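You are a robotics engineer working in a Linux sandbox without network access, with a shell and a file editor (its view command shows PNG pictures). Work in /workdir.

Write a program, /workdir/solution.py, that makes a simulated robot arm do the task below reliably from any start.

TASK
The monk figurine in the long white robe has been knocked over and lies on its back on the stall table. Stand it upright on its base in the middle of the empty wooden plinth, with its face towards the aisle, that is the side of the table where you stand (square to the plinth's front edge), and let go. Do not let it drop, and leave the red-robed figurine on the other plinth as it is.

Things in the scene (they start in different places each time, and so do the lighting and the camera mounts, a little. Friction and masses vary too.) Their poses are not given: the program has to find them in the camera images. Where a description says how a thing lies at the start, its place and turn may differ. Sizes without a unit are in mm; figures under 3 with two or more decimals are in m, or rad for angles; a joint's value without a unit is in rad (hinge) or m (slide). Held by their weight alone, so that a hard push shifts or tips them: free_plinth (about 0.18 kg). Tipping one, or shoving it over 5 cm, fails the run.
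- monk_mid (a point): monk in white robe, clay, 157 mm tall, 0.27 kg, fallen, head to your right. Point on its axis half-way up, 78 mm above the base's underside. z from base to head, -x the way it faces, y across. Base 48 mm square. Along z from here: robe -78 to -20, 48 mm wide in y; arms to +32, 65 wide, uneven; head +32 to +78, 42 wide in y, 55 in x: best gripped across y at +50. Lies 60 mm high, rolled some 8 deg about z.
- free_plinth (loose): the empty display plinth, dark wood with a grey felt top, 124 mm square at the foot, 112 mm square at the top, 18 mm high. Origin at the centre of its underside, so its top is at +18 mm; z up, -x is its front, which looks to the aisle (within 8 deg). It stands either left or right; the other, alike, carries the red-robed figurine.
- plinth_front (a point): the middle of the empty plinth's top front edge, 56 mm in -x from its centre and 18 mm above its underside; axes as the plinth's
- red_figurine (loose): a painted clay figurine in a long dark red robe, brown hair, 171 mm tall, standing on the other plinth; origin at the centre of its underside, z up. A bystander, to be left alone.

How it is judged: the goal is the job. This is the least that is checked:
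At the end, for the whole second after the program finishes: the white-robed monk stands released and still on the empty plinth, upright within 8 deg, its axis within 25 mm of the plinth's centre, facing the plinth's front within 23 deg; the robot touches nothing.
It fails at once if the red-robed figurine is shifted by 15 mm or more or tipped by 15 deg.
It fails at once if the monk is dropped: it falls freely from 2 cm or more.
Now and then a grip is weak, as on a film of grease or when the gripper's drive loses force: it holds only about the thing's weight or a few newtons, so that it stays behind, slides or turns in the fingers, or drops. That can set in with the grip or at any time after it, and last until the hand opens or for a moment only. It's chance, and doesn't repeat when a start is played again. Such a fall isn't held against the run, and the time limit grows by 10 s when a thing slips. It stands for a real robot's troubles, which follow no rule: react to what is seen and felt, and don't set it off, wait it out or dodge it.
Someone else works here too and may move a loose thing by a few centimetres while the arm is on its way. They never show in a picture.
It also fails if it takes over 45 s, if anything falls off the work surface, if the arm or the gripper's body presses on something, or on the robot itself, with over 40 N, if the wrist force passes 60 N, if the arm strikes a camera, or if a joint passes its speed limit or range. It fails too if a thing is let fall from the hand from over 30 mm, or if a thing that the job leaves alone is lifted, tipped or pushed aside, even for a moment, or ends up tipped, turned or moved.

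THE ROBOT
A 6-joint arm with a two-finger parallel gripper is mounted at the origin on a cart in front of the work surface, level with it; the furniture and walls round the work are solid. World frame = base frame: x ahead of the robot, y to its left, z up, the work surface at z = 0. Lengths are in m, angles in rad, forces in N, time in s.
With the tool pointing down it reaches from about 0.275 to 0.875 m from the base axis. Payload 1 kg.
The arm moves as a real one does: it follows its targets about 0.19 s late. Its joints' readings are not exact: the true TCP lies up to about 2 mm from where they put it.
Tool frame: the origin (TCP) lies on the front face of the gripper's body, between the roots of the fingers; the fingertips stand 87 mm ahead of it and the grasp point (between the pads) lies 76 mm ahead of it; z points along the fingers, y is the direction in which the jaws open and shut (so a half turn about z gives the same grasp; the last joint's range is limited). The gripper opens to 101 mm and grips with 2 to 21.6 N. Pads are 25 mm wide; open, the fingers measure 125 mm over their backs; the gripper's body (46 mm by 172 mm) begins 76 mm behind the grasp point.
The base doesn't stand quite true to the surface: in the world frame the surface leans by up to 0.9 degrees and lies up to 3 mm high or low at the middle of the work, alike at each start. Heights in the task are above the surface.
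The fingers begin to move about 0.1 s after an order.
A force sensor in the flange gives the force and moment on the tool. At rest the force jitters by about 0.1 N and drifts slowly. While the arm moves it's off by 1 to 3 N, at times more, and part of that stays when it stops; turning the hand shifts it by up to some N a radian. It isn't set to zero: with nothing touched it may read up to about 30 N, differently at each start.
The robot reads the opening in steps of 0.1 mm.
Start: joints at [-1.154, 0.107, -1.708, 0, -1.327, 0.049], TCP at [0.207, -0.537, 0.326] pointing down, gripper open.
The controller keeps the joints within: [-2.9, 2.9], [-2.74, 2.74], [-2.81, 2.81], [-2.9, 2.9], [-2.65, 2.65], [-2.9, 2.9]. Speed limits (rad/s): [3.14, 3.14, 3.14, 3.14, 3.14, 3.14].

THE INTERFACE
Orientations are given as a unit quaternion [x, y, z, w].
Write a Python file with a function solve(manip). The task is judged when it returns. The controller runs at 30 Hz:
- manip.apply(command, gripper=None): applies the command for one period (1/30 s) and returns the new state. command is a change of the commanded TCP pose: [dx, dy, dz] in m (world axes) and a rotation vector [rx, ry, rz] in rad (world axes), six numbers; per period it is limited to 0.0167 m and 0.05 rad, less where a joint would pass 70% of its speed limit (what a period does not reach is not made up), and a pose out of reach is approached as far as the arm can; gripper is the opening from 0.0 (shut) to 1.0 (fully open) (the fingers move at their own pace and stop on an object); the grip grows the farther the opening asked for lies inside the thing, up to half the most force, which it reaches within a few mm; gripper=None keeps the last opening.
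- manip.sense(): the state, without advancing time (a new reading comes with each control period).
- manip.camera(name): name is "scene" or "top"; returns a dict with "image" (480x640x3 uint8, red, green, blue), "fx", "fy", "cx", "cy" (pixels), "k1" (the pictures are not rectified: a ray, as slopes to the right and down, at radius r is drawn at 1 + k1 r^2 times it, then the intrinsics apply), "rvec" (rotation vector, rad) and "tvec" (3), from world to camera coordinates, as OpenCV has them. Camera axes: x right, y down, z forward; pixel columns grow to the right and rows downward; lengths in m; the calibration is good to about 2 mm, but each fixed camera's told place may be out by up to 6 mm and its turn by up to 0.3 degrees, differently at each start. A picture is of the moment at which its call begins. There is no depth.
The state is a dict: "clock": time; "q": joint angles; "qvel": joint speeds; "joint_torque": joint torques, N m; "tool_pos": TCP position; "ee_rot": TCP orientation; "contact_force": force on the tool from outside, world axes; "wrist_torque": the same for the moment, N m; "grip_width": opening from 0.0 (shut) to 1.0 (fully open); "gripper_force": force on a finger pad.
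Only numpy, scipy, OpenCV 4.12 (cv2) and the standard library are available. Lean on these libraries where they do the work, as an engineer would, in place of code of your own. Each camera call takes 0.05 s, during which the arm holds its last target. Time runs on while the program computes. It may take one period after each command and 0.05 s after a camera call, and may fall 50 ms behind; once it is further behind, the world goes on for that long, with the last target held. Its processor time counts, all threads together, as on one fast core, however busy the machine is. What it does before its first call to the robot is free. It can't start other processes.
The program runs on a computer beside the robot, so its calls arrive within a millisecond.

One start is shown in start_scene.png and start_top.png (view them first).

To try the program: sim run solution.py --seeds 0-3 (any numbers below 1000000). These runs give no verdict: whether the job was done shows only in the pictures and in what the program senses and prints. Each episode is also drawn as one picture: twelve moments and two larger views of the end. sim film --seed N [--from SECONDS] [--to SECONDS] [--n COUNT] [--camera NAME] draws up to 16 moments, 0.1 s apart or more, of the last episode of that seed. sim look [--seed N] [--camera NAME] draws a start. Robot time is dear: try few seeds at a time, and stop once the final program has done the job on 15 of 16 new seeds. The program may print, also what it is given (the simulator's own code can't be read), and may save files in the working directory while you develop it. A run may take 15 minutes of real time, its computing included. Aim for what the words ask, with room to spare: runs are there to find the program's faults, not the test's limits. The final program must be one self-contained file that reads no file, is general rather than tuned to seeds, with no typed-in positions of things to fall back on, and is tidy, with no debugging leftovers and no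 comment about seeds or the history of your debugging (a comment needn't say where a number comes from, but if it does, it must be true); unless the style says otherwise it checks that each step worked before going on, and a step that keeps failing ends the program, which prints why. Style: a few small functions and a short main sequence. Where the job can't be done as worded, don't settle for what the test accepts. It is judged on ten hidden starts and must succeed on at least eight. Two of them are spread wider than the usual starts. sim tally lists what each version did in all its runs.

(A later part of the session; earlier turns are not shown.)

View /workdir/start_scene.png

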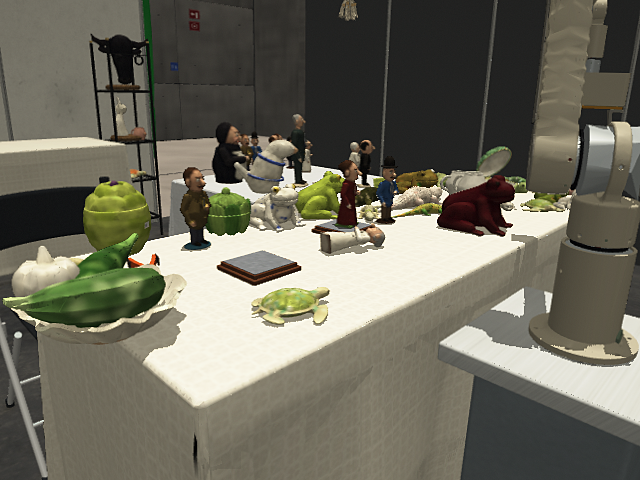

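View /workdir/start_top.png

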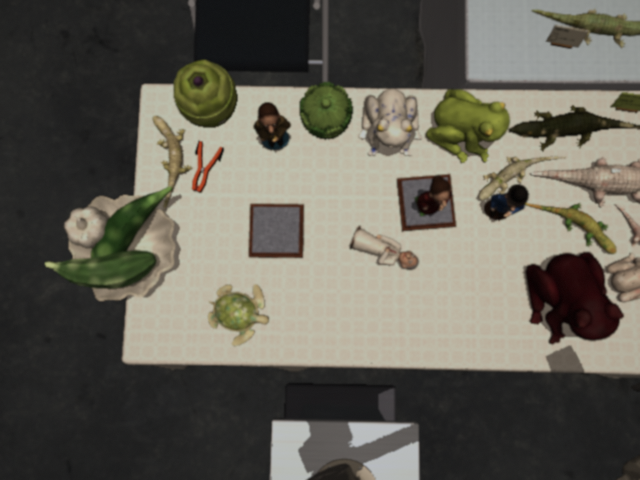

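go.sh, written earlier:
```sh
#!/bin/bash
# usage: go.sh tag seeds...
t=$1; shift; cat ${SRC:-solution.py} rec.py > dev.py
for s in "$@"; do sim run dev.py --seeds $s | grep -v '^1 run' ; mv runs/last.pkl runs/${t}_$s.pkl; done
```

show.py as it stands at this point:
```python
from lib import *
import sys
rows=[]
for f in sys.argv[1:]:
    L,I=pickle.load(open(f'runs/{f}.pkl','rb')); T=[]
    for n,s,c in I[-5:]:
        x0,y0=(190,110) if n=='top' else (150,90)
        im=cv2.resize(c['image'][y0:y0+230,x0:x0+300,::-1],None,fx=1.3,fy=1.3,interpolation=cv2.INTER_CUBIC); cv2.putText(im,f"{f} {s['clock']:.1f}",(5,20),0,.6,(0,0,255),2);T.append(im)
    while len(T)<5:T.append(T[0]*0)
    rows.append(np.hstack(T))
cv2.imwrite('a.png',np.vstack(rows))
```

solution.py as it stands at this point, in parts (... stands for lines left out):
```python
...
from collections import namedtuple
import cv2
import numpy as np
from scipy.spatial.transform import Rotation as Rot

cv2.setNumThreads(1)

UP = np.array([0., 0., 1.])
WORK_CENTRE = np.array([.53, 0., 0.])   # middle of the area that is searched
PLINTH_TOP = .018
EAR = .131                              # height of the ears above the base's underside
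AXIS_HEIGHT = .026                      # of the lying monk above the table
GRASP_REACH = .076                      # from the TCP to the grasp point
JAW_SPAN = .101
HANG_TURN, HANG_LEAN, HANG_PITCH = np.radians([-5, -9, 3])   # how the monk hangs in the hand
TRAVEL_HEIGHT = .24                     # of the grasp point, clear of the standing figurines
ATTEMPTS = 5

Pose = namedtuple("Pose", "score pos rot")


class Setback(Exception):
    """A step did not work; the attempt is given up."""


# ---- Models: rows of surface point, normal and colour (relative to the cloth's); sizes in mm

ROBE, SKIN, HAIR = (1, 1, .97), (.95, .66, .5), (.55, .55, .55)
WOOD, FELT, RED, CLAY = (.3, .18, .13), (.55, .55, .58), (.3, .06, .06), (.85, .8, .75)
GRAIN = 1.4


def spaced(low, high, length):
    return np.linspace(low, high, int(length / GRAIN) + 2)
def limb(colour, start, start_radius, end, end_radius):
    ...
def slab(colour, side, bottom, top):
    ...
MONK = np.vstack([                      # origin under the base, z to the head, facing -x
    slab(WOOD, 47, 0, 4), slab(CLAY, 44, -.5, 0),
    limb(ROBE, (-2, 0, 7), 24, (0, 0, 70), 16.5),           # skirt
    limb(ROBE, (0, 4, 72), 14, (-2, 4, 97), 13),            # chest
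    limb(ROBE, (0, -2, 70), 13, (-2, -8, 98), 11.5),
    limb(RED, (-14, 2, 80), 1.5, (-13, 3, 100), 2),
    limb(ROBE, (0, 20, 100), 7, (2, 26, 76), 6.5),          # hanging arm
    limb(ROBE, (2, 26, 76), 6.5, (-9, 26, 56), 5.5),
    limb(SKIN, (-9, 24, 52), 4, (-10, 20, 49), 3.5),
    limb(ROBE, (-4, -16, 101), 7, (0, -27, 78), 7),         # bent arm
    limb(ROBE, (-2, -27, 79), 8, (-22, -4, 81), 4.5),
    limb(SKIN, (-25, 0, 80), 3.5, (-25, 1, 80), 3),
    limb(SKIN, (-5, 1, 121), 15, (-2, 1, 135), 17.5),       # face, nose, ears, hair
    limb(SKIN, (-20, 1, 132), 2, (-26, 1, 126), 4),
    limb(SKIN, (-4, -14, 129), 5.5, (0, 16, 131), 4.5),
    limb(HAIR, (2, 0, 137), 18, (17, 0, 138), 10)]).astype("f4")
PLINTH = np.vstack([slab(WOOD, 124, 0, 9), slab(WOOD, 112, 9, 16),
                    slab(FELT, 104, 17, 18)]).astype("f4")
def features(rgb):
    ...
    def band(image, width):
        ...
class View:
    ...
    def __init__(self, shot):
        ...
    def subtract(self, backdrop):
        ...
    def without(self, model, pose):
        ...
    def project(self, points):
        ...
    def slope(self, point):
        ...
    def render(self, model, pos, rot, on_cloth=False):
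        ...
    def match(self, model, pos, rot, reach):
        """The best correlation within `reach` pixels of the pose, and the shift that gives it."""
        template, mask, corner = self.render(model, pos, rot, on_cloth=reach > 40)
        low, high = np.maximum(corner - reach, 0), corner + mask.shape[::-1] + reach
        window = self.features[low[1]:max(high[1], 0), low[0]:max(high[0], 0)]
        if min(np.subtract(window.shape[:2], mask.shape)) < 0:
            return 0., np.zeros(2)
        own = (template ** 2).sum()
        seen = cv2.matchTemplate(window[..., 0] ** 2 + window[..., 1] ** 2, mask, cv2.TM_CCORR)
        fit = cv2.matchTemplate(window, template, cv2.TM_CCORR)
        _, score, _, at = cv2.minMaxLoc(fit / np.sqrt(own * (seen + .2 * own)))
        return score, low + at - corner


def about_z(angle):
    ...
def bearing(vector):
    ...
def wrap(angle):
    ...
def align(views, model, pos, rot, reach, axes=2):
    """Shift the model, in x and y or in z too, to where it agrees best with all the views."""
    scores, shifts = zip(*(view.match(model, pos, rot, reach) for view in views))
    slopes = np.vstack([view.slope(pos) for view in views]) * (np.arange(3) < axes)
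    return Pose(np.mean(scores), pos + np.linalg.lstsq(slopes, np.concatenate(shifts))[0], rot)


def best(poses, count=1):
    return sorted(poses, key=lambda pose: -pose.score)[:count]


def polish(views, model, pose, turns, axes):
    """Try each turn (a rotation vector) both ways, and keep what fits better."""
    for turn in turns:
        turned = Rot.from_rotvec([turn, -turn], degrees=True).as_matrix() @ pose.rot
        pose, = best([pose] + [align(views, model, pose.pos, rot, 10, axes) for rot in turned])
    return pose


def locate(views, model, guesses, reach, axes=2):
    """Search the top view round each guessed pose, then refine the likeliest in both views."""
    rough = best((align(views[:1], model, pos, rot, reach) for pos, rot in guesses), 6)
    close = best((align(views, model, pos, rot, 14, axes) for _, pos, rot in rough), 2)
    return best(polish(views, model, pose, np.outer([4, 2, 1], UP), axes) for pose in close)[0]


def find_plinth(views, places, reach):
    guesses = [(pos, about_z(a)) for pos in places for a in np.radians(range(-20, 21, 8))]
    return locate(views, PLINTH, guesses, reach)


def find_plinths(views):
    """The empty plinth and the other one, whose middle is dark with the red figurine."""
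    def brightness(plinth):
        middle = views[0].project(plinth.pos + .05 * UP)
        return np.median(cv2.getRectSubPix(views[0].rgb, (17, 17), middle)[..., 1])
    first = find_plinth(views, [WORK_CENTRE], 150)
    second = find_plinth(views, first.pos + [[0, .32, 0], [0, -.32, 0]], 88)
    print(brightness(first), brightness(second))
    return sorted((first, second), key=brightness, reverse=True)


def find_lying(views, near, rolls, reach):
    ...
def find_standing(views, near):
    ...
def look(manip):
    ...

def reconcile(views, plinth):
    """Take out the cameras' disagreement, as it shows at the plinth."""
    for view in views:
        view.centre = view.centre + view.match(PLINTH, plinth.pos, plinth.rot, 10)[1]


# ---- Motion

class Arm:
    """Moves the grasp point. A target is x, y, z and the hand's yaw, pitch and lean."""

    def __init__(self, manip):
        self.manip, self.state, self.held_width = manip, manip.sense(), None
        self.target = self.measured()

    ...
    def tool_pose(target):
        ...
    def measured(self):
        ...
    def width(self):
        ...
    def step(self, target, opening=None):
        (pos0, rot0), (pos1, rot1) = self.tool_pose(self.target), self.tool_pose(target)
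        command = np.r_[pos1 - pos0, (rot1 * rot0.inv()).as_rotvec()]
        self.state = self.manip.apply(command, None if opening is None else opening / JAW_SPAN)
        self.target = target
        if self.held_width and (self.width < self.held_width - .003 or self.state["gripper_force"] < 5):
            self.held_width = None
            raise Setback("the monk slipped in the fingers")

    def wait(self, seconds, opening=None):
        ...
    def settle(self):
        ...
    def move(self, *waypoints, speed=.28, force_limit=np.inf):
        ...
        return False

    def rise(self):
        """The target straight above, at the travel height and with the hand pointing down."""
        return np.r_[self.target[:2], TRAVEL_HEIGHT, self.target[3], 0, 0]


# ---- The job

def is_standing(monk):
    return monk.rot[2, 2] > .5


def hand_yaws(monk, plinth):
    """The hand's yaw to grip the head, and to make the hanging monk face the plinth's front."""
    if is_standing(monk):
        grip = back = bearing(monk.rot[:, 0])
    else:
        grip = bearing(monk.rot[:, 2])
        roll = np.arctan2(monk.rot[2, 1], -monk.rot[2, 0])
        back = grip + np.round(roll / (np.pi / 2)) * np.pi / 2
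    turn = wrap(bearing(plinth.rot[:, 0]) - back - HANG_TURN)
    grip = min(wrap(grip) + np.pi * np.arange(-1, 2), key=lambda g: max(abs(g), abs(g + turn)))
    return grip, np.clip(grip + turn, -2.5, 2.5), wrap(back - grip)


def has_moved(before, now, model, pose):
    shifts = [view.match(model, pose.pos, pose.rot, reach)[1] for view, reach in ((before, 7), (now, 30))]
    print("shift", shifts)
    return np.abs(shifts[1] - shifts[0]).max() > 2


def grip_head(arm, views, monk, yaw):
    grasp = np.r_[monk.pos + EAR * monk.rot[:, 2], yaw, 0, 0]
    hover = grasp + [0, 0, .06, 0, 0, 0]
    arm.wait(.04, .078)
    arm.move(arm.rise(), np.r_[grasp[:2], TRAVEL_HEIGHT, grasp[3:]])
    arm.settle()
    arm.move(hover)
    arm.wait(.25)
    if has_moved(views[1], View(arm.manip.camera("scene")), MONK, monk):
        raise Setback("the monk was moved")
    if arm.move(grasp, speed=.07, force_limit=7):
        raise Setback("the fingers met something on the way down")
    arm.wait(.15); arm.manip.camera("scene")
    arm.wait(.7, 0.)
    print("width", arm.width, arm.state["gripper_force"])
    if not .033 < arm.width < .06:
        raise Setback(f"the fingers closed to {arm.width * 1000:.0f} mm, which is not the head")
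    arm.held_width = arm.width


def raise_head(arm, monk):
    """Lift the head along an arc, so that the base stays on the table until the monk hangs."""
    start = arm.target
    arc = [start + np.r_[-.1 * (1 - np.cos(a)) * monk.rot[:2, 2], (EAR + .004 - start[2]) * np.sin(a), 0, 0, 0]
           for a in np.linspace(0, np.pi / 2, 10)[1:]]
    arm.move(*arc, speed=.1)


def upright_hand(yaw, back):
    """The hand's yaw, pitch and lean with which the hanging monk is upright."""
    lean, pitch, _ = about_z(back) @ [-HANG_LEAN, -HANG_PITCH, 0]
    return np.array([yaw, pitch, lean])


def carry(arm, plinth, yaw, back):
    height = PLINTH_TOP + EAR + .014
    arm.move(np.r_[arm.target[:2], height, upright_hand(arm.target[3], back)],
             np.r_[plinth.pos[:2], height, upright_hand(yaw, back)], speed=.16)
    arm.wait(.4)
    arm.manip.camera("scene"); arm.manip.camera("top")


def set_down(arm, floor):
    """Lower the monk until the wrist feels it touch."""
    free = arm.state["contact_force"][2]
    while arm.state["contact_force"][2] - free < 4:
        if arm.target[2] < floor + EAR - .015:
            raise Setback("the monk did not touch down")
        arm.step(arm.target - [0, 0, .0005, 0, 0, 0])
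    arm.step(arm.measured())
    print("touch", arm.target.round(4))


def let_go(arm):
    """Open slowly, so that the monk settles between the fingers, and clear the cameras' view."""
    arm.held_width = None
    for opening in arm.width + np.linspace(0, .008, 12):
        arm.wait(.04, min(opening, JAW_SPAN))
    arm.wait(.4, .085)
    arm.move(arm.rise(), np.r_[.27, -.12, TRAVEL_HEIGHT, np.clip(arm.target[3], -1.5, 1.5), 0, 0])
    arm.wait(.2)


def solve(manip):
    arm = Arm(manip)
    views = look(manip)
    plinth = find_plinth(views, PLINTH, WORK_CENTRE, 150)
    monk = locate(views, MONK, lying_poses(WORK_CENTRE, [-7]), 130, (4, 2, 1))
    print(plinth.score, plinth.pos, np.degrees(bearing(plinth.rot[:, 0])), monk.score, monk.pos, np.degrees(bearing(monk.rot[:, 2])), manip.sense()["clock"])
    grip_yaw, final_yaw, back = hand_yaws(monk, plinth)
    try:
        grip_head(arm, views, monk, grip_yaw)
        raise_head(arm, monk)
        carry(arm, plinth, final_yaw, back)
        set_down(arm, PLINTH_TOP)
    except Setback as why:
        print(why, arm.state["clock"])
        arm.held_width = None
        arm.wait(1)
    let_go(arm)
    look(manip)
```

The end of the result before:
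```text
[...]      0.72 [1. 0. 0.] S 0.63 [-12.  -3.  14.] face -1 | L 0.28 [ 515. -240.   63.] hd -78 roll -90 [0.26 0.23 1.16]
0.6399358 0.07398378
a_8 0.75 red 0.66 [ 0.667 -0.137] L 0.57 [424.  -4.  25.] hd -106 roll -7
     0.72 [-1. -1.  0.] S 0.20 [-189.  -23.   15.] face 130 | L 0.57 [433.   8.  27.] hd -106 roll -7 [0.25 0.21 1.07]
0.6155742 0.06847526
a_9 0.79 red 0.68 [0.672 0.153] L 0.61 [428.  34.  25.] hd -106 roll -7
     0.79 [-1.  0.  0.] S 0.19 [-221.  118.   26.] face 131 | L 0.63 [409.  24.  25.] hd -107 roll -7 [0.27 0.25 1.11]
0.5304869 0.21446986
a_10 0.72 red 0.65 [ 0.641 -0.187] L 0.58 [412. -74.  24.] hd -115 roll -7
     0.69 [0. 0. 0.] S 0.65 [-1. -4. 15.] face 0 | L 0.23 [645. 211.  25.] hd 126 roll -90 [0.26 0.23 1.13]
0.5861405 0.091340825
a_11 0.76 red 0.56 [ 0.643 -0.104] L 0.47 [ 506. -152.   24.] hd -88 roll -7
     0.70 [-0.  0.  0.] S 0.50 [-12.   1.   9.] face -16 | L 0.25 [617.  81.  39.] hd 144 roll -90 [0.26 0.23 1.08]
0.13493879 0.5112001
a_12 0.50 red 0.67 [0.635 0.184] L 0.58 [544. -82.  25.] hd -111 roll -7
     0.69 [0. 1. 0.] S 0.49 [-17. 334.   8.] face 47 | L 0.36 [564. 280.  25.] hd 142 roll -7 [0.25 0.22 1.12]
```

```bash
cd /workdir; cat > t4.py <<'E'
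from solution import *; import pickle,sys
rows=[]
for f in sys.argv[1:]:
    L,I=pickle.load(open(f'runs/{f}.pkl','rb'))
    V=[View(I[0][2]),View(I[1][2])]; p,r=find_plinths(V); reconcile(V,p); m=find_lying(V,WORK_CENTRE,[-7],130)
    print([v.match(PLINTH,p.pos,p.rot,5) for v in V],np.degrees(bearing(p.rot[:,0])))
    B=[v.without(MONK,m) for v in V]; V0=V
    V=[View(I[-2][2]),View(I[-1][2])]; reconcile(V,p); [v.subtract(b) for v,b in zip(V,B)]
    s=find_standing(V,p.pos)
    for v in V: print(f,[round(v.match(MONK,s.pos,about_z(np.radians(a))@p.rot,4)[0],2) for a in range(-30,31,6)])
    T=[]
    for v,z,w in ((V[0],.08,70),(V[1],.09,110),(V0[1],.03,110)):
        T.append(cv2.resize(cv2.getRectSubPix(v.rgb,(w*3//4,w),v.project(p.pos+z*UP)),(300,400),interpolation=cv2.INTER_CUBIC)[...,::-1]*250)
    rows.append(np.hstack(T))
cv2.imwrite('a.png',np.vstack([np.hstack(rows[i:i+2]) for i in range(0,len(rows),2)]).clip(0,255).astype('u1'))
E
OMP_NUM_THREADS=1 python3 t4.py a_1 a_4 a_6 a_10 a_11 a_12
```

View /workdir/a.png

```text
0.5040498 0.11602712
[(0.7196322679519653, array([0, 0])), (0.7993427515029907, array([0, 0]))] 8.0
a_1 [0.42, 0.51, 0.56, 0.51, 0.44, 0.36, 0.27, 0.25, 0.23, 0.19, 0.17]
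a_1 [0.56, 0.57, 0.58, 0.59, 0.58, 0.58, 0.57, 0.57, 0.57, 0.57, 0.57]
0.60460895 0.26739722
[(0.7139385938644409, array([0, 0])), (0.7614427804946899, array([0, 0]))] -6.999999999999999
a_4 [0.22, 0.26, 0.31, 0.41, 0.5, 0.55, 0.51, 0.42, 0.3, 0.23, 0.2]
a_4 [0.55, 0.57, 0.62, 0.65, 0.68, 0.69, 0.69, 0.66, 0.61, 0.56, 0.52]
0.64943385 0.23744616
[(0.7324098944664001, array([0, 0])), (0.7657877206802368, array([0, 0]))] -2.0000000000000004
a_6 [0.11, 0.13, 0.13, 0.18, 0.21, 0.26, 0.35, 0.43, 0.5, 0.49, 0.42]
a_6 [0.37, 0.38, 0.39, 0.41, 0.43, 0.47, 0.54, 0.61, 0.66, 0.67, 0.62]
0.5304869 0.21446986
[(0.6749459505081177, array([0, 0])), (0.7585199475288391, array([0, 0]))] -5.0
a_10 [0.21, 0.25, 0.34, 0.47, 0.55, 0.59, 0.57, 0.47, 0.38, 0.29, 0.25]
a_10 [0.54, 0.56, 0.6, 0.64, 0.67, 0.71, 0.7, 0.66, 0.63, 0.59, 0.55]
0.5861405 0.091340825
[(0.7456585764884949, array([0, 0])), (0.7705910801887512, array([0, 0]))] -8.0
a_11 [0.43, 0.51, 0.55, 0.51, 0.42, 0.34, 0.26, 0.22, 0.22, 0.23, 0.24]
a_11 [0.47, 0.48, 0.49, 0.47, 0.46, 0.43, 0.42, 0.39, 0.39, 0.4, 0.42]
0.13493879 0.5112001
[(0.7043921947479248, array([0, 0])), (0.28213492035865784, array([0, 0]))] -5.0
a_12 [0.0, 0.0, 0.0, 0.0, 0.0, 0.0, 0.0, 0.0, 0.0, 0.0, 0.0]
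a_12 [0.14, 0.14, 0.17, 0.19, 0.2, 0.23, 0.22, 0.21, 0.2, 0.2, 0.18]
```

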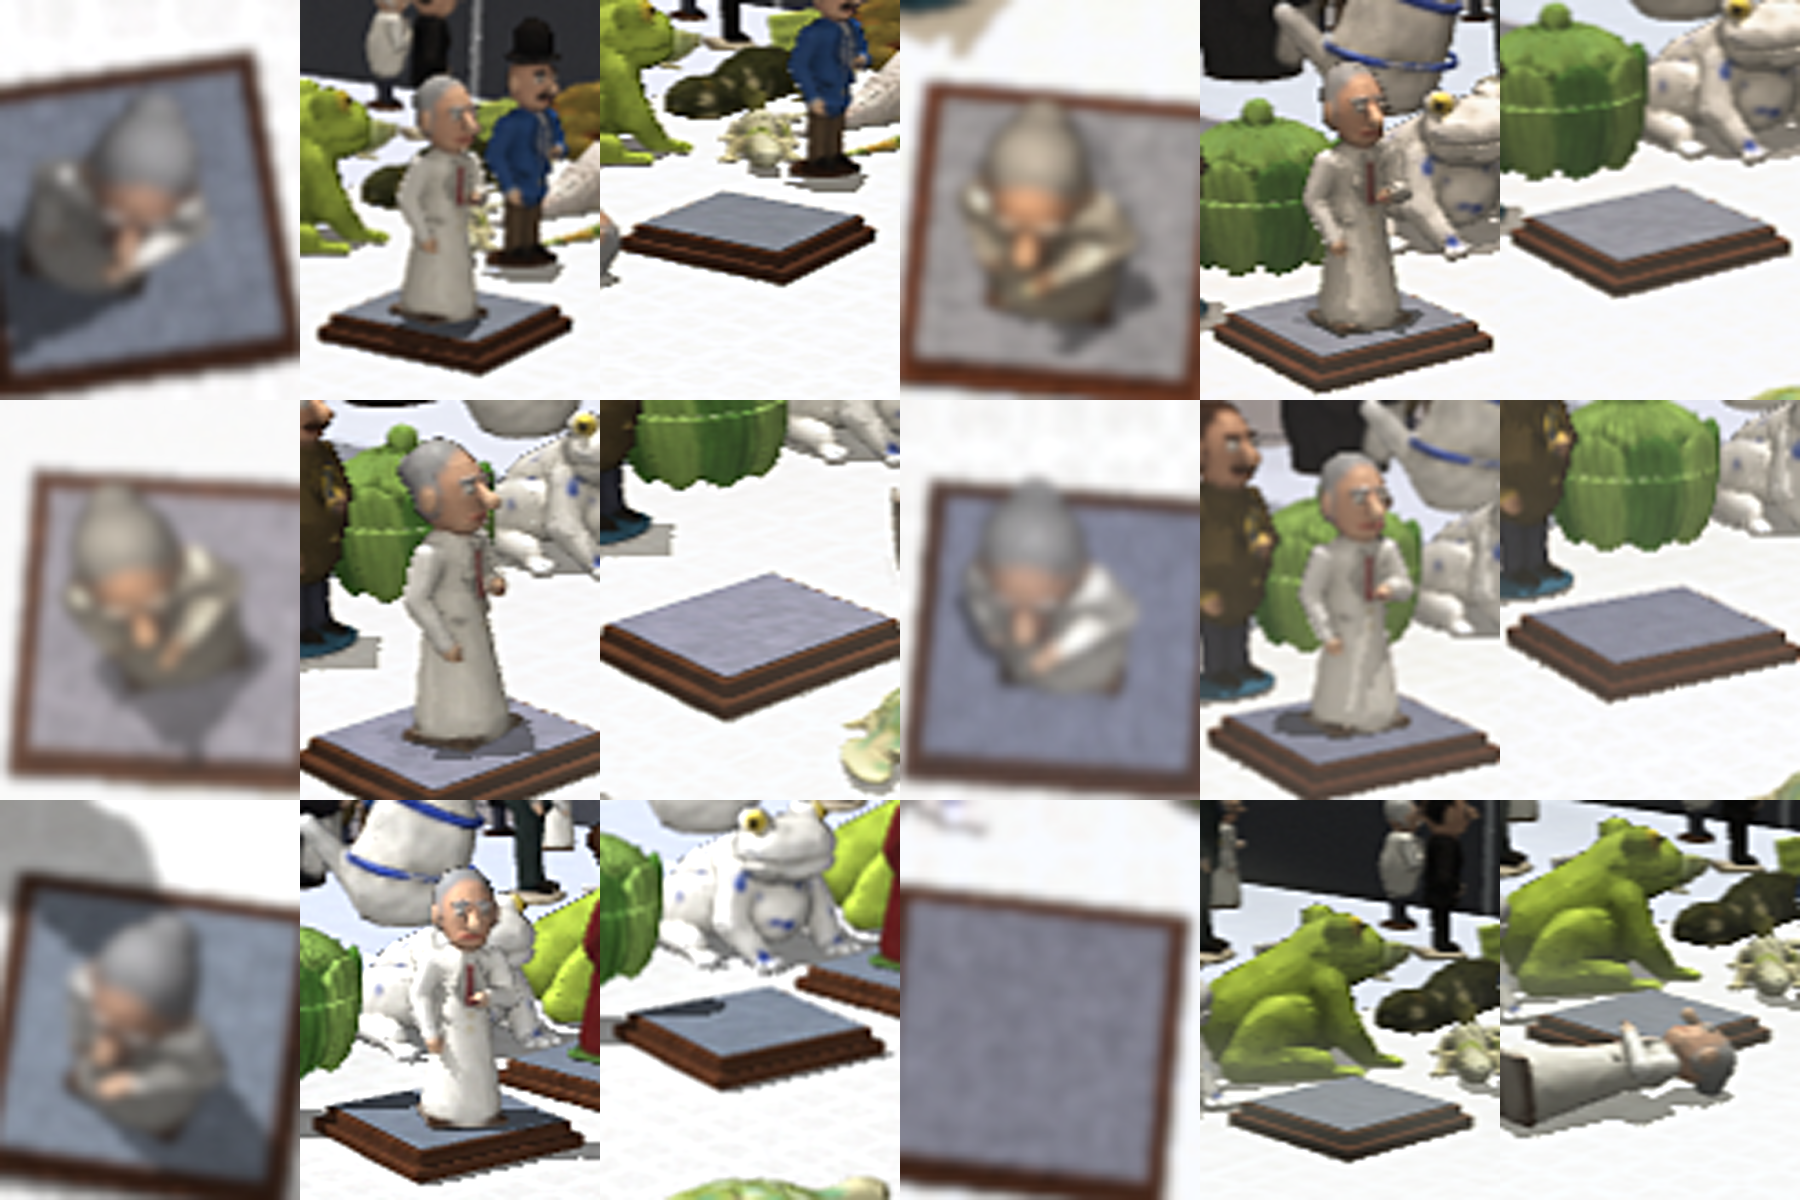

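```bash
cd /workdir; cat > t5.py <<'E'
from solution import *; import pickle,sys
rows=[]
for f in sys.argv[1:]:
    L,I=pickle.load(open(f'runs/{f}.pkl','rb'))
    V=[View(I[0][2]),View(I[1][2])]; p,r=find_plinths(V); reconcile(V,p); m=find_lying(V,WORK_CENTRE,[-7],130)
    B=V[1].without(MONK,m); n,s,c=I[-4]; v=View(c); v.centre=V[1].centre; v.subtract(B)
    Rt=Rot.from_quat(s['ee_rot']).as_matrix(); g=s['tool_pos']+.076*Rt[:,2]
    res=[]
    for y in range(-30,31,6):
      for le in range(-8,9,2):
        for pi in (-6,-3,0,3,6):
            R=p.rot@Rot.from_euler('ZYX',[y,pi,le],degrees=True).as_matrix(); sc,sh=v.match(MONK,g-.128*R[:,2],R,8); res.append((round(sc,3),y,pi,le,*sh.tolist()))
    print(f,sorted(res)[::-1][:3])
    rows.append(cv2.resize(cv2.getRectSubPix(v.rgb,(90,140),v.project(g-.05*UP)),(360,560),interpolation=cv2.INTER_CUBIC)[...,::-1]*300)
cv2.imwrite('a.png',np.vstack([np.hstack(rows[i:i+4]) for i in range(0,len(rows),4)]).clip(0,255).astype('u1'))
E
OMP_NUM_THREADS=1 python3 t5.py a_1 a_4 a_5 a_6 a_7 a_10 a_11 a_11 | grep a_; sim film --seed 6 --from 12.8 --to 14.6 --n 12 --camera scene
```

View /workdir/a.png

```text
a_1 [(0.653, -12, 0, 0, 0, 0), (0.651, 0, 0, 2, 0, 0), (0.649, -12, 3, 4, 0, 0)]
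a_4 [(0.676, 6, 3, 0, 0, 0), (0.675, 0, 3, -2, 0, 0), (0.671, 6, 6, 2, 0, 0)]
a_5 [(0.752, 0, 3, 0, 0, 0), (0.75, 0, 0, -2, 0, 0), (0.746, 6, 3, 2, 0, 0)]
a_6 [(0.575, 6, 0, -2, 0, -1), (0.571, 0, 0, -2, 0, -1), (0.549, 6, 3, 0, 0, -1)]
a_7 [(0.665, 6, 6, 0, 0, 0), (0.655, 0, 3, -4, 0, 0), (0.649, 12, 6, 2, 0, 0)]
a_10 [(0.601, 0, 0, -2, 1, 0), (0.6, 6, 0, -2, 0, 0), (0.59, 12, 0, -2, 0, 0)]
a_11 [(0.533, -12, 6, -2, 0, 0), (0.529, -6, 6, 0, 0, 0), (0.524, -12, 3, -4, 0, 0)]
a_11 [(0.533, -12, 6, -2, 0, 0), (0.529, -6, 6, 0, 0, 0), (0.524, -12, 3, -4, 0, 0)]
picture: /workdir/pics/part_0_6.png
```

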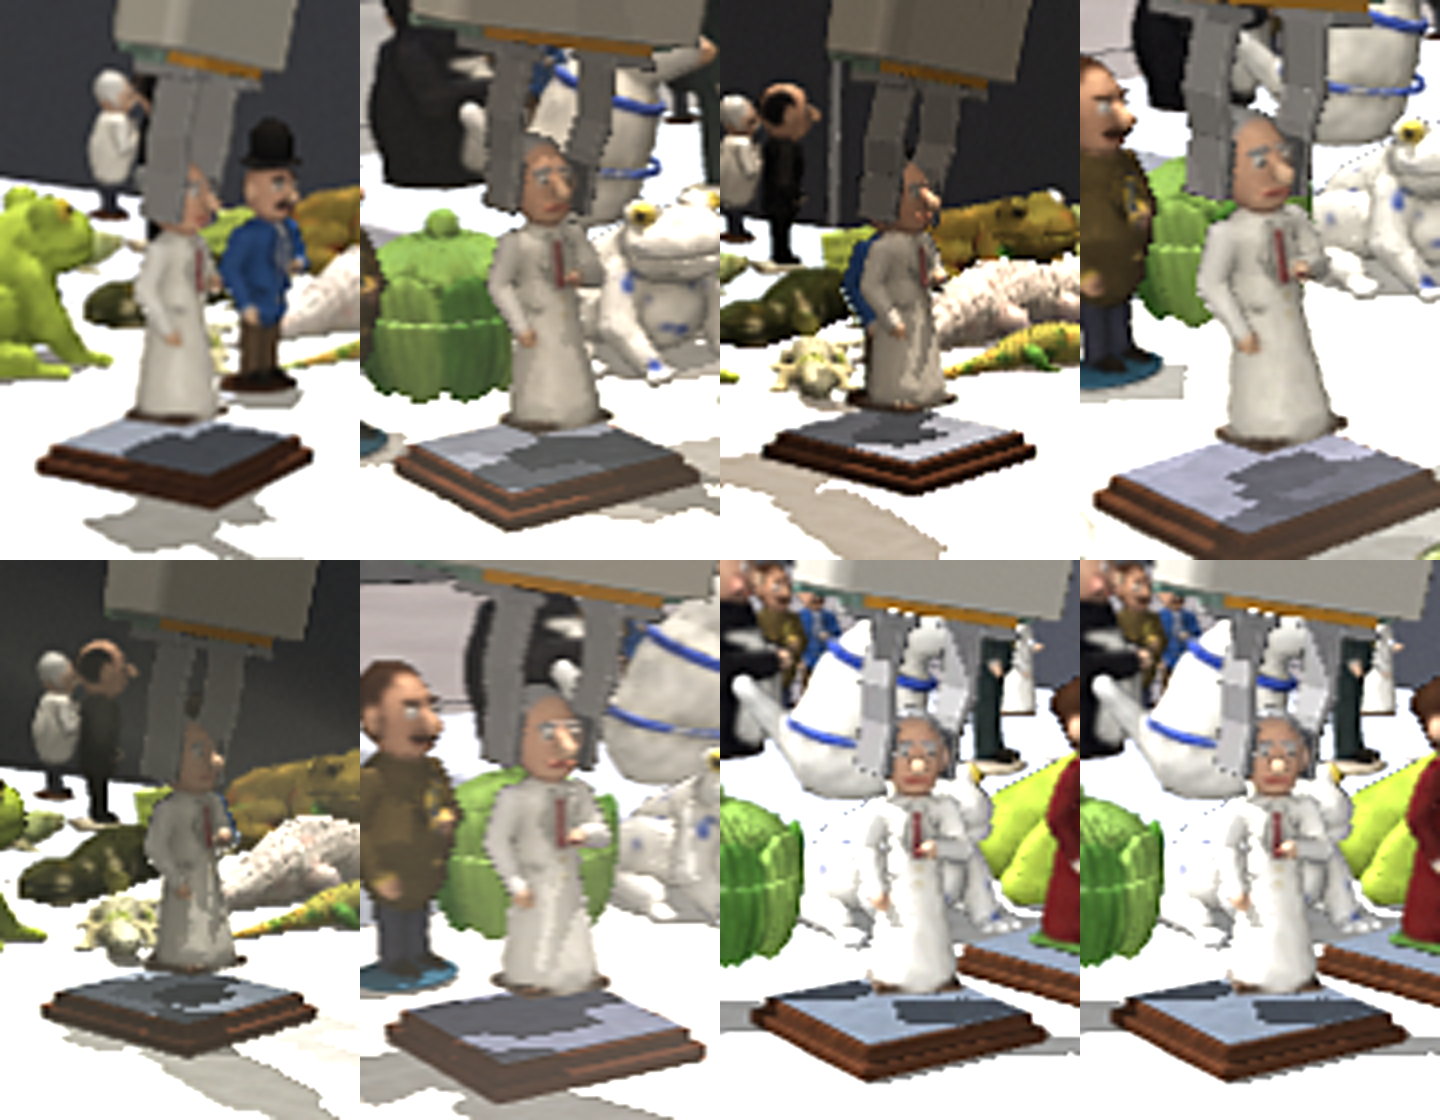

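View /workdir/pics/part_0_6.png

```bash
cd /workdir; python3 - <<'E'
import pickle,numpy as np
np.set_printoptions(suppress=True)
for f in ('a_6','a_11','a_10'):
  L,I=pickle.load(open(f'runs/{f}.pkl','rb'))
  k=max(i for i,s in enumerate(L) if s['gripper_force']>10); print(f,[round(s['grip_width']*101,1) for s in L[150:k:8]])
  for s in L[k-14:k+34:2]: print(round(s['clock'],2),s['tool_pos'].round(4),s['contact_force'].round(1),s['wrist_torque'].round(2),round(s['grip_width']*101,1),round(s['gripper_force'],1))
E
```

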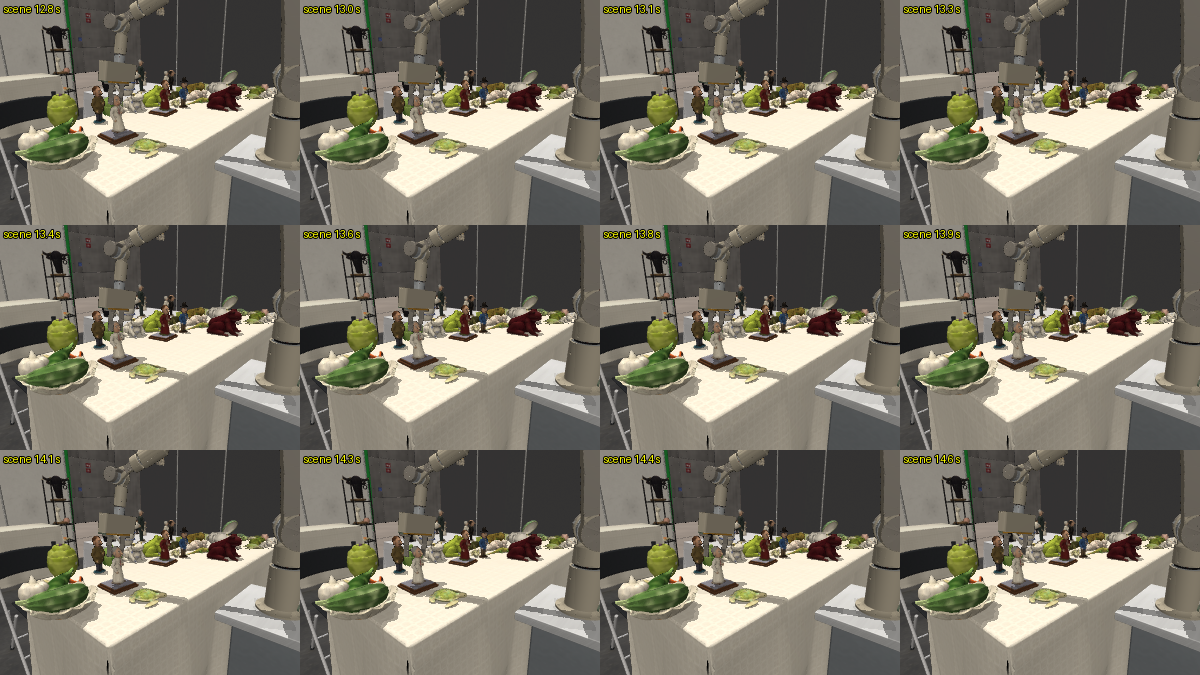

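```text
a_6 [73.1, 39.9, 39.8, 39.8, 39.8, 39.8, 39.8, 39.7, 39.6, 39.6, 39.6, 39.6, 39.6, 39.6, 39.6, 39.6, 39.6, 39.6, 39.6, 39.6, 39.6, 39.6, 39.6, 39.6, 39.6, 39.6, 39.6, 39.6, 39.6]
13.19 [0.5582 0.2211 0.2209] [-6.2  7.1 -1.8] [ 0.06  0.25 -0.28] 39.6 10.8
13.26 [0.5582 0.2211 0.2199] [-6.   6.8 -1.4] [ 0.04  0.27 -0.27] 39.6 10.8
13.32 [0.5587 0.2211 0.2199] [-5.7  5.9 -0.7] [ 0.02  0.23 -0.27] 39.6 10.8
13.39 [0.5591 0.2212 0.2198] [-6.3  6.   1.2] [-0.    0.28 -0.27] 39.6 10.8
13.46 [0.5596 0.2213 0.2198] [-6.6  6.   2.4] [-0.03  0.31 -0.27] 39.6 10.8
13.53 [0.5601 0.2213 0.2197] [-6.8  5.3  4.2] [-0.06  0.31 -0.28] 39.6 10.8
13.59 [0.5605 0.2214 0.2197] [-6.6  5.   5.4] [-0.1   0.31 -0.27] 39.6 10.8
13.66 [0.5603 0.2214 0.2197] [-7.1  4.6  5.2] [-0.11  0.33 -0.27] 39.6 10.8
13.72 [0.5603 0.2218 0.2195] [-5.8  5.8  3.2] [ 0.1   0.28 -0.25] 40.6 1.2
13.79 [0.5592 0.2218 0.2177] [-6.8  6.   1.6] [ 0.06  0.33 -0.29] 41.9 0.1
13.86 [0.5586 0.2213 0.2164] [-6.9  5.9  0.7] [ 0.02  0.33 -0.28] 43.3 0.1
13.93 [0.5594 0.2217 0.2174] [-6.6  6.   0.1] [ 0.09  0.25 -0.28] 44.7 0.1
13.99 [0.5598 0.222  0.2182] [-6.5  7.1  0.9] [ 0.13  0.26 -0.28] 46.2 0.1
14.06 [0.56   0.2218 0.2181] [-6.3  6.7  0.5] [ 0.12  0.27 -0.28] 48.9 0.0
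14.12 [0.5597 0.2219 0.2181] [-6.5  7.1  0.7] [ 0.13  0.29 -0.28] 56.4 0.0
14.19 [0.56   0.2219 0.2186] [-6.5  7.3  0.5] [ 0.14  0.27 -0.28] 65.5 0.0
14.26 [0.5604 0.2219 0.2192] [-6.5  7.   0.8] [ 0.14  0.26 -0.3 ] 74.9 0.0
14.32 [0.5604 0.2221 0.2196] [-6.5  7.7  0.8] [ 0.16  0.27 -0.29] 82.3 0.0
14.39 [0.5604 0.2219 0.2197] [-6.3  7.3  0.8] [ 0.12  0.27 -0.29] 84.4 0.0
14.46 [0.5603 0.2219 0.2198] [-6.5  7.9  0.6] [ 0.15  0.28 -0.3 ] 84.9 0.0
14.53 [0.5602 0.2216 0.2207] [-6.8  7.   1. ] [ 0.11  0.28 -0.28] 85.0 0.0
14.59 [0.5602 0.2216 0.2234] [-6.4  7.3  0.7] [ 0.12  0.29 -0.31] 85.0 0.0
14.66 [0.5603 0.2224 0.2286] [-6.4  5.7  0.3] [ 0.12  0.27 -0.28] 85.0 0.0
14.72 [0.5608 0.2235 0.2365] [-6.6  6.8  1.2] [ 0.12  0.29 -0.3 ] 85.0 0.0
a_11 [39.8, 39.8, 39.8, 39.8, 39.8, 39.7, 39.6, 39.5, 39.5, 39.5, 39.5, 39.5, 37.7, 37.7, 37.7, 37.7, 37.7, 37.7, 37.7, 37.7, 37.7, 37.7, 37.7]
11.52 [0.625  0.0543 0.2249] [-2.5  2.6 -5.7] [-0.18  0.07  0.03] 37.7 10.7
11.58 [0.625  0.0543 0.2239] [-3.3  2.8 -6.1] [-0.17  0.07  0.04] 37.7 10.7
11.65 [0.6252 0.0543 0.2236] [-2.9  2.5 -4.8] [-0.13  0.13  0.04] 37.7 10.7
11.72 [0.6257 0.0545 0.2235] [-3.4  2.7 -2.7] [-0.1   0.14  0.05] 37.7 10.7
11.78 [0.626  0.0545 0.2235] [-3.7  3.1 -1.5] [-0.02  0.17  0.06] 37.7 10.7
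11.85 [0.6265 0.0546 0.2235] [-4.2  2.8 -0.1] [0.04 0.21 0.06] 37.7 10.7
11.92 [0.6268 0.0547 0.2235] [-3.8  2.9  0.3] [0.07 0.23 0.06] 37.7 10.7
11.98 [0.6266 0.0547 0.2235] [-3.8  2.7  0.1] [0.03 0.23 0.06] 37.7 10.7
12.05 [0.627  0.0547 0.2232] [-2.7  3.1 -2.7] [-0.14  0.04  0.03] 38.7 0.1
12.12 [0.6259 0.0546 0.2212] [-2.9  3.3 -3.3] [-0.12  0.08  0.03] 39.9 0.0
12.18 [0.6257 0.055  0.2207] [-3.3  3.6 -3.8] [-0.05  0.07  0.04] 41.4 0.0
12.25 [0.6263 0.055  0.2218] [-3.2  2.9 -3.1] [-0.09  0.07  0.04] 42.9 0.0
12.32 [0.6268 0.0549 0.2224] [-2.6  2.8 -3.6] [-0.11  0.04  0.02] 44.3 0.0
12.38 [0.6264 0.055  0.222 ] [-3.   2.8 -3.4] [-0.11  0.07  0.04] 47.0 0.0
12.45 [0.6265 0.055  0.222 ] [-3.   2.9 -3.1] [-0.1   0.07  0.04] 54.5 0.0
12.52 [0.6267 0.055  0.2226] [-3.2  3.  -3.8] [-0.11  0.07  0.04] 63.6 0.0
12.58 [0.6269 0.0551 0.223 ] [-2.8  2.7 -3.8] [-0.1   0.07  0.04] 73.0 0.0
12.65 [0.627  0.055  0.2233] [-3.2  3.1 -3.9] [-0.11  0.06  0.04] 81.4 0.0
12.72 [0.627  0.055  0.2234] [-2.8  2.8 -4.2] [-0.11  0.06  0.04] 84.1 0.0
12.78 [0.6269 0.0551 0.2236] [-2.9  2.8 -4.2] [-0.1   0.06  0.04] 84.8 0.0
12.85 [0.6266 0.055  0.2245] [-3.2  3.3 -4.6] [-0.11  0.07  0.04] 85.0 0.0
12.92 [0.6265 0.0553 0.2273] [-4.2  3.2 -5.2] [-0.12  0.07  0.05] 85.0 0.0
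12.98 [0.6268 0.056  0.233 ] [-3.   2.8 -4.4] [-0.11  0.08  0.04] 85.0 0.0
13.05 [0.6275 0.0572 0.2417] [-2.7  2.8 -4.2] [-0.1   0.06  0.04] 85.0 0.0
a_10 [39.9, 39.9, 39.9, 39.9, 39.9, 39.8, 39.8, 39.7, 39.7, 39.7, 39.7, 39.7, 39.7, 39.7, 39.7, 39.7, 39.7, 39.7, 39.7, 39.7, 39.7, 39.7, 39.7, 39.7, 39.7, 39.7]
12.61 [0.627  0.173  0.2203] [2.9 8.6 2.4] [-0.46  0.23 -0.12] 39.7 10.8
12.68 [0.6271 0.173  0.2194] [3.2 8.5 2.8] [-0.46  0.22 -0.13] 39.7 10.8
12.74 [0.6271 0.173  0.2187] [2.3 8.4 4.2] [-0.45  0.27 -0.12] 39.7 10.8
12.81 [0.6277 0.1731 0.2187] [3.1 7.9 4.8] [-0.48  0.24 -0.12] 39.7 10.8
12.88 [0.6282 0.173  0.2187] [2.6 7.3 5.9] [-0.51  0.24 -0.12] 39.7 10.8
12.94 [0.6286 0.173  0.2187] [2.8 7.4 7. ] [-0.54  0.26 -0.12] 39.7 10.8
13.01 [0.6289 0.173  0.2187] [2.5 7.3 7.9] [-0.54  0.25 -0.13] 39.7 10.8
13.07 [0.6288 0.173  0.2186] [2.4 7.8 7.4] [-0.54  0.27 -0.14] 39.7 10.8
13.14 [0.6288 0.1733 0.2186] [2.6 8.2 7.1] [-0.46  0.25 -0.14] 40.7 1.2
13.21 [0.6285 0.1735 0.2179] [2.1 8.1 6.4] [-0.44  0.25 -0.14] 42.0 0.2
13.28 [0.6279 0.1734 0.2169] [2.1 7.9 5.4] [-0.43  0.27 -0.12] 43.4 0.1
13.34 [0.6282 0.1735 0.217 ] [2.7 8.1 5. ] [-0.39  0.21 -0.13] 44.8 0.1
13.41 [0.6286 0.1736 0.2177] [2.8 8.4 5.3] [-0.35  0.21 -0.13] 46.3 0.0
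13.47 [0.6289 0.1737 0.2181] [3.2 8.5 5.1] [-0.36  0.2  -0.12] 49.0 0.0
13.54 [0.6289 0.1736 0.2181] [3.  8.3 5.6] [-0.38  0.22 -0.13] 56.5 0.0
13.61 [0.6289 0.1736 0.218 ] [2.8 8.7 5.4] [-0.37  0.22 -0.13] 65.6 0.0
13.68 [0.6289 0.1736 0.2182] [2.3 8.7 5.5] [-0.38  0.22 -0.12] 75.0 0.0
13.74 [0.629  0.1735 0.2183] [2.6 8.5 5.4] [-0.37  0.22 -0.13] 82.3 0.0
13.81 [0.629  0.1736 0.2183] [2.7 8.5 5.4] [-0.37  0.22 -0.12] 84.4 0.0
13.88 [0.6289 0.1735 0.2183] [2.9 8.7 5.5] [-0.37  0.23 -0.12] 84.9 0.0
13.94 [0.6288 0.1731 0.2191] [2.8 8.3 5.2] [-0.38  0.23 -0.11] 85.0 0.0
14.01 [0.6287 0.1733 0.2217] [2.4 8.4 4.4] [-0.38  0.22 -0.12] 85.0 0.0
14.07 [0.6289 0.174  0.2269] [1.7 7.6 4.3] [-0.37  0.2  -0.13] 85.0 0.0
14.14 [0.6295 0.175  0.2346] [3.  8.  4.7] [-0.35  0.21 -0.12] 85.0 0.0
```

```bash
cd /workdir; python3 - <<'E'
s=open('solution.py').read()
s=s.replace('''EAR = .131   ''','''EAR = .129   ''')
s=s.replace('''HANG_TURN, HANG_LEAN, HANG_PITCH = np.radians([-5, -9, 3])   # how the monk hangs in the hand
''','''HANG_TURN, HANG_LEAN = np.radians([-5, -9])     # of the monk in the hand, about its z and x
HANG_AHEAD = .004                       # the hanging monk's base is this far ahead of its ears
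''').replace('''ATTEMPTS = 5
''','''LOOKOUT = np.array([.27, -.12])         # where the arm hides nothing from the cameras
SURE, PLAUSIBLE = .42, .3               # match scores
ATTEMPTS = 6
''').replace('''attempt is given up."""
''','''attempt is given up."""


class Slip(Setback):
    """The monk is no longer held firmly."""
''')
s=s.replace('''        _, score, _, at = cv2.minMaxLoc(fit / np.sqrt(own * (seen + .2 * own)))
        return score, low + at - corner
''','''        fit /= np.sqrt(own * (seen + .2 * own))
        _, score, _, at = cv2.minMaxLoc(fit)
        peak = cv2.resize(cv2.getRectSubPix(fit, (5, 5), at), (25, 25), interpolation=cv2.INTER_CUBIC)
        return score, low + at - corner + np.subtract(cv2.minMaxLoc(peak)[3], 12) / 5
''')
s=s.replace('''    return Pose(np.mean(scores), pos + np.linalg.lstsq(slopes, np.concatenate(shifts))[0], rot)
''','''    trust = np.repeat(scores, 2) ** 2
    shift = np.linalg.lstsq(slopes * trust[:, None], np.concatenate(shifts) * trust, rcond=None)[0]
    return Pose(np.mean(scores), pos + shift, rot)
''')
a=s.index('def polish'); b=s.index('def find_plinth(')
s=s[:a]+'''def polish(views, model, pose, axes):
    """Turn the pose about the vertical, in ever finer steps, as long as it fits better."""
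    for turn in np.radians([4, 4, 2, 1]):
        pose, = best([pose] + [align(views, model, pose.pos, about_z(t) @ pose.rot, 10, axes)
                               for t in (turn, -turn)])
    return pose


def locate(views, model, guesses, reach, axes=2):
    """Search the top view round each guessed pose, then refine the likeliest in both views."""
    rough = best((align(views[:1], model, pos, rot, reach) for pos, rot in guesses), 6)
    close = best((align(views, model, pos, rot, 14, axes) for _, pos, rot in rough), 2)
    return best(polish(views, model, pose, axes) for pose in close)[0]


'''+s[b:]
s=s.replace("    print(brightness(first), brightness(second))\n","")
a=s.index('def look('); b=s.index('# ---- Motion')
s=s[:a]+'''class Stall:
    """What the cameras tell of the two plinths and the monk."""

    def __init__(self, manip):
        self.manip, self.centres = manip, {}
        views = [self.view(name) for name in CAMERAS]
        self.plinth, self.red = find_plinths(views)
        clearest, = best([self.plinth, self.red])
        for name, view in zip(CAMERAS, views):      # take out the cameras' disagreement
            view.centre += view.match(PLINTH, clearest.pos, clearest.rot, 10)[1]
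            self.centres[name] = view.centre
        self.monk = find_lying(views, WORK_CENTRE, [-7], 140)
        self.backdrops = [view.without(MONK, self.monk) for view in views]

    def view(self, name):
        view = View(self.manip.camera(name))
        view.centre = self.centres.get(name, view.centre)
        return view

    def look_again(self, near):
        views = [self.view(name) for name in CAMERAS]
        self.plinth = find_plinth(views, [self.plinth.pos], 30)
        for view, backdrop in zip(views, self.backdrops):
            view.subtract(backdrop)
        self.monk = find_standing(views, near)
        if self.monk.score < SURE:
            self.monk, = best([self.monk, find_lying(views, near, [-7, 90, 180, 270], 90)])

    def has_moved(self, model, pose):
        """Ask the side camera, which can see under the hand, and return the thing's new pose."""
        view = self.view("scene")
        score, shift = view.match(model, pose.pos, pose.rot, 30)
        print("shift", round(score, 2), shift)
        return np.linalg.norm(shift) > 1.6 and align([view], model, pose.pos, pose.rot, 30)


'''+s[b:]
s=s.replace("UP = np","CAMERAS = (\"top\", \"scene\")\nUP = np",1)
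s=s.replace('''        if self.held_width and (self.width < self.held_width - .003 or self.state["gripper_force"] < 5):
            self.held_width = None
            raise Setback("the monk slipped in the fingers")''','''        if self.held_width and (self.width < self.held_width - .004 or self.state["gripper_force"] < 5):
            self.held_width = None
            raise Slip("the grip on the monk gave way")''')
s=s.replace('''held_width = manip, manip.sense(), None
        self.target = self.measured()
''','''held_width = manip, manip.sense(), None
        self.target = self.measured()
''')
s=s[:s.index('# ---- The job')]+'''# ---- The job

def is_standing(monk):
    return monk.rot[2, 2] > .5


def misplacement(monk, plinth):
    """The monk's distance from the plinth's middle, and its angle from facing the front."""
    if not is_standing(monk):
        return np.inf, np.inf
    return (np.linalg.norm((monk.pos - plinth.pos)[:2]),
            abs(np.degrees(wrap(bearing(monk.rot[:, 0]) - bearing(plinth.rot[:, 0])))))


def upright_hand(yaw, back):
    """Yaw, pitch and lean that hold the monk upright; its back points `back` from the hand's x."""
    return np.array([yaw, -HANG_LEAN * np.sin(back), -HANG_LEAN * np.cos(back)])


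def hand_yaws(monk, plinth):
    """The yaw to grip the head, the yaw to set the monk down, and `back` as for upright_hand."""
    if is_standing(monk):
        grip = back = bearing(monk.rot[:, 0]) - HANG_TURN
    else:
        roll = np.arctan2(monk.rot[2, 1], -monk.rot[2, 0])
        grip = bearing(monk.rot[:, 2])
        back = grip + np.round(roll / (np.pi / 2)) * np.pi / 2
    turn = wrap(bearing(plinth.rot[:, 0]) - HANG_TURN - back)
    grip = min(wrap(grip) + np.pi * np.arange(-1, 2), key=lambda g: max(abs(g), abs(g + turn)))
    return grip, np.clip(grip + turn, -2.5, 2.5), wrap(back - grip)


def clearance(target, red):
    """The gap between the gripper's body and the red figurine."""
    tcp, rot = Arm.tool_pose(target)
    axis = rot.inv().apply(red.pos + np.outer(np.linspace(.03, .165, 10), UP) - tcp)
    outside = np.maximum(np.abs(axis + [0, 0, .045]) - [.023, .086, .045], 0)
    return np.linalg.norm(outside, axis=1).min() - .03


def lifting_path(stall, yaw, back):
    """Targets from the grasp of the head until the monk hangs upright."""
    monk = stall.monk
    ears = monk.pos + EAR * monk.rot[:, 2]
    if is_standing(monk):
        floor = PLINTH_TOP * (np.abs((monk.pos - stall.plinth.pos) @ stall.plinth.rot)[:2].max() < .06)
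        return [np.r_[ears[:2], floor + EAR, upright_hand(yaw, back)]]
    if ears[2] < AXIS_HEIGHT + .008:
        ears[2] = AXIS_HEIGHT
    arc = [ears + np.sin(a) * (EAR + .004 - AXIS_HEIGHT) * UP - .1 * (1 - np.cos(a)) * monk.rot[:, 2]
           for a in np.linspace(0, np.pi / 2, 10)]
    paths = [[np.r_[point, yaw, pitch, 0] for point in arc] for pitch in (0, .2, -.2, .4, -.4, .6, -.6)]
    gaps = [min(.025, *(clearance(target, stall.red) for target in path)) for path in paths]
    if max(gaps) < .003:
        raise Setback("the monk's head lies too close to the red figurine")
    return paths[np.argmax(gaps)]


def grip_head(arm, stall, grasp):
    arm.wait(.04, .085)
    arm.move(arm.rise(), np.r_[grasp[:2], TRAVEL_HEIGHT, grasp[3:]])
    arm.settle()
    arm.move(grasp + [0, 0, .05, 0, 0, 0])
    arm.wait(.2, .078)
    if stall.has_moved(MONK, stall.monk):
        raise Setback("the monk has been moved")
    if arm.move(grasp, speed=.07, force_limit=7) and arm.target[2] > grasp[2] + .006:
        raise Setback("the fingers met something on the way down")
    arm.wait(.15)
    arm.wait(.7, 0.)
    print("width", arm.width, arm.state["gripper_force"], grasp.round(3))
    if not .034 < arm.width < .062:
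        raise Setback(f"the fingers closed to {arm.width * 1000:.0f} mm, which is not the head")
    arm.held_width = arm.width


def raise_head(arm, path):
    """Lift along the path; if the grip gives way, lay the monk back down."""
    try:
        arm.move(*path, speed=.1)
    except Slip:
        below = [target for target in path[::-1] if target[2] < arm.target[2]]
        if below and arm.width > .03:
            arm.move(*below, speed=.12, force_limit=5)
        raise


def over_plinth(plinth, hand):
    return np.r_[(plinth.pos + HANG_AHEAD * plinth.rot[:, 0])[:2], CARRY_HEIGHT, hand]


def carry(arm, stall, yaw, back):
    """Take the hanging monk over the plinth's middle, well clear of the red figurine."""
    start = np.r_[arm.target[:2], CARRY_HEIGHT, upright_hand(arm.target[3], back)]
    path = np.linspace(start, over_plinth(stall.plinth, upright_hand(yaw, back)), 20)
    away = path[1:-1, :2] - stall.red.pos[:2]
    path[1:-1, :2] += away * np.maximum(.11 / np.linalg.norm(away, axis=1, keepdims=True) - 1, 0)
    arm.move(*path, speed=.16)
    arm.wait(.35)
    if moved := stall.has_moved(PLINTH, stall.plinth):
        stall.plinth = moved
        arm.move(over_plinth(moved, arm.target[3:]), speed=.1)
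        arm.wait(.35)


def set_down(arm, floor):
    """Lower the monk until the wrist feels it touch, then ease off."""
    free = arm.state["contact_force"][2]
    while arm.state["contact_force"][2] - free < 4:
        if arm.target[2] < floor + EAR - .018 or arm.width < .02:
            raise Setback("the monk was not felt to touch down")
        arm.step(arm.target - [0, 0, .0005, 0, 0, 0])
    arm.step(arm.measured())
    arm.wait(.4)
    print("touch", arm.target.round(4), arm.width)


def place(arm, stall, yaw, back):
    """Carry and set down; if the grip gives way, set the monk down on the nearest level spot."""
    try:
        carry(arm, stall, yaw, back)
        set_down(arm, PLINTH_TOP)
    except Slip:
        arm.wait(.3)
        if arm.width > .02:
            at_plinth = np.linalg.norm(arm.target[:2] - stall.plinth.pos[:2]) < .11
            if at_plinth:
                arm.move(np.r_[stall.plinth.pos[:2], arm.target[2:]], speed=.12)
                arm.wait(.3)
            set_down(arm, PLINTH_TOP * at_plinth)
        raise


def let_go(arm):
    """Open the hand and withdraw to the lookout; return where the hand was."""
    arm.held_width, place_left = None, arm.target[:3]
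    arm.wait(.45 if arm.width < .07 else .04, .085)
    arm.move(arm.rise(), np.r_[LOOKOUT, TRAVEL_HEIGHT, np.clip(arm.target[3], -1.5, 1.5), 0, 0])
    arm.wait(.1)
    return place_left


def attempt(arm, stall):
    grip_yaw, final_yaw, back = hand_yaws(stall.monk, stall.plinth)
    path = lifting_path(stall, grip_yaw, back)
    grip_head(arm, stall, path[0])
    raise_head(arm, path)
    place(arm, stall, final_yaw, back)


def solve(manip):
    arm, stall = Arm(manip), Stall(manip)
    for _ in range(ATTEMPTS):
        if min(stall.monk.score, stall.plinth.score, stall.red.score) < PLAUSIBLE:
            print("Stopped: the monk or a plinth cannot be found in the pictures.")
            return
        try:
            attempt(arm, stall)
        except Setback as why:
            print(f"Setback at {arm.state['clock']:.1f} s: {why}.")
        stall.look_again(let_go(arm))
        distance, angle = misplacement(stall.monk, stall.plinth)
        m = stall.monk; print("seen", round(manip.sense()["clock"], 1), round(m.score, 2), is_standing(m), ((m.pos - stall.plinth.pos) * 1000).round(), np.degrees([bearing(m.rot[:, 0]) - bearing(stall.plinth.rot[:, 0]), bearing(m.rot[:, 2]), np.arctan2(m.rot[2, 1], -m.rot[2, 0])]).round())
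        time_to_improve = manip.sense()["clock"] < 27
        if distance < (.015 if time_to_improve else .022) and angle < (12 if time_to_improve else 20):
            print(f"Done: the monk stands {distance * 1000:.0f} mm off centre, {angle:.0f} deg off square.")
            return
    print(f"Stopped: the monk is not in place after {ATTEMPTS} attempts.")
'''
s=s.replace("TRAVEL_HEIGHT = ","CARRY_HEIGHT = PLINTH_TOP + EAR + .014  # of the grasp point, with the monk hanging\nTRAVEL_HEIGHT = ")
open('solution.py','w').write(s)
E
./go.sh b 1 2 6 11 12 | grep -v -e drawn -e printed
```

```text
seed 1: ran (17.36 s, 1.66 s of it while the program computed)
  peaks (forces smoothed over 0.04 s; joint_speed as a share of its limit): {'wrist_N': 2.88, 'joint_speed': 0.53}
    shift 0.48 [0.4 0.4]
    width 0.03983053404804448 10.800025658900267 [ 0.571 -0.007  0.026 -1.833  0.     0.   ]
    shift 0.7 [ 0.2 -0.2]
    touch [ 0.5479 -0.1352  0.1469  0.2269 -0.003   0.157 ] 0.039517728806829466
    seen 16.1 0.63 True [-9. 10. 14.] [ -3.   0. 180.]
    Done: the monk stands 14 mm off centre, 3 deg off square.
seed 2: ran (23.39 s, 3.38 s of it while the program computed)
  peaks (forces smoothed over 0.04 s; joint_speed as a share of its limit): {'wrist_N': 3.22, 'joint_speed': 0.39}; upsets: ['white_monk was moved 19 mm at 4.6 s']
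    shift 0.42 [-2.6 -2.6]
    Setback at 5.0 s: the monk has been moved.
    seen 8.8 0.53 False [-121.  -83.   25.] [-153.  -70.   -7.]
    shift 0.45 [0.2 1. ]
    width 0.03983053404804448 10.79956136236433 [ 0.508  0.033  0.026 -1.222  0.     0.   ]
    shift 0.77 [0. 0.]
    touch [ 0.5911  0.2379  0.1459 -0.0346 -0.0044  0.1598] 0.039621997220567806
    seen 22.1 0.55 True [-4. -4. 15.] [  8.   0. 180.]
    Done: the monk stands 5 mm off centre, 8 deg off square.
seed 6: ran (18.41 s, 1.61 s of it while the program computed)
  peaks (forces smoothed over 0.04 s; joint_speed as a share of its limit): {'wrist_N': 4.69, 'joint_speed': 0.5}
    shift 0.53 [0.2 0.2]
    width 0.03983053404804448 10.799858046812005 [ 0.517 -0.006  0.026 -2.234  0.     0.   ]
    shift 0.67 [-0.2  0. ]
    touch [ 0.5676  0.2342  0.1451  0.0523 -0.0064  0.1583] 0.039621997220567806
    seen 17.1 0.6 True [-4. -6. 17.] [  6.   0. 180.]
    Done: the monk stands 7 mm off centre, 6 deg off square.
seed 11: ran (16.82 s, 1.65 s of it while the program computed)
  peaks (forces smoothed over 0.04 s; joint_speed as a share of its limit): {'wrist_N': 2.78, 'joint_speed': 0.38}
    shift 0.33 [-0.2  0.2]
    width 0.03972626563430614 10.800139394123107 [ 0.505 -0.151  0.026 -1.518  0.2    0.   ]
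    shift 0.72 [0.4 0. ]
    touch [ 0.6345  0.066   0.1447 -0.0522 -0.0034  0.1579] 0.039309191979352794
    seen 15.5 0.59 True [-2.  5. 16.] [ -4.   0. 180.]
    Done: the monk stands 6 mm off centre, 4 deg off square.
seed 12: ran (17.53 s, 1.67 s of it while the program computed)
  peaks (forces smoothed over 0.04 s; joint_speed as a share of its limit): {'wrist_N': 3.61, 'joint_speed': 0.51}
    shift 0.47 [-0.4 -0.2]
    width 0.03993480246178281 10.799847063858579 [ 0.545 -0.082  0.026 -1.955  0.     0.   ]
    shift 0.59 [ 0.8 -0.8]
    touch [ 0.6627 -0.1579  0.1462 -0.0176 -0.0046  0.1571] 0.03972626563430614
    seen 16.2 0.61 True [-9.  3. 16.] [ -1.   0. 180.]
    Done: the monk stands 10 mm off centre, 1 deg off square.
```

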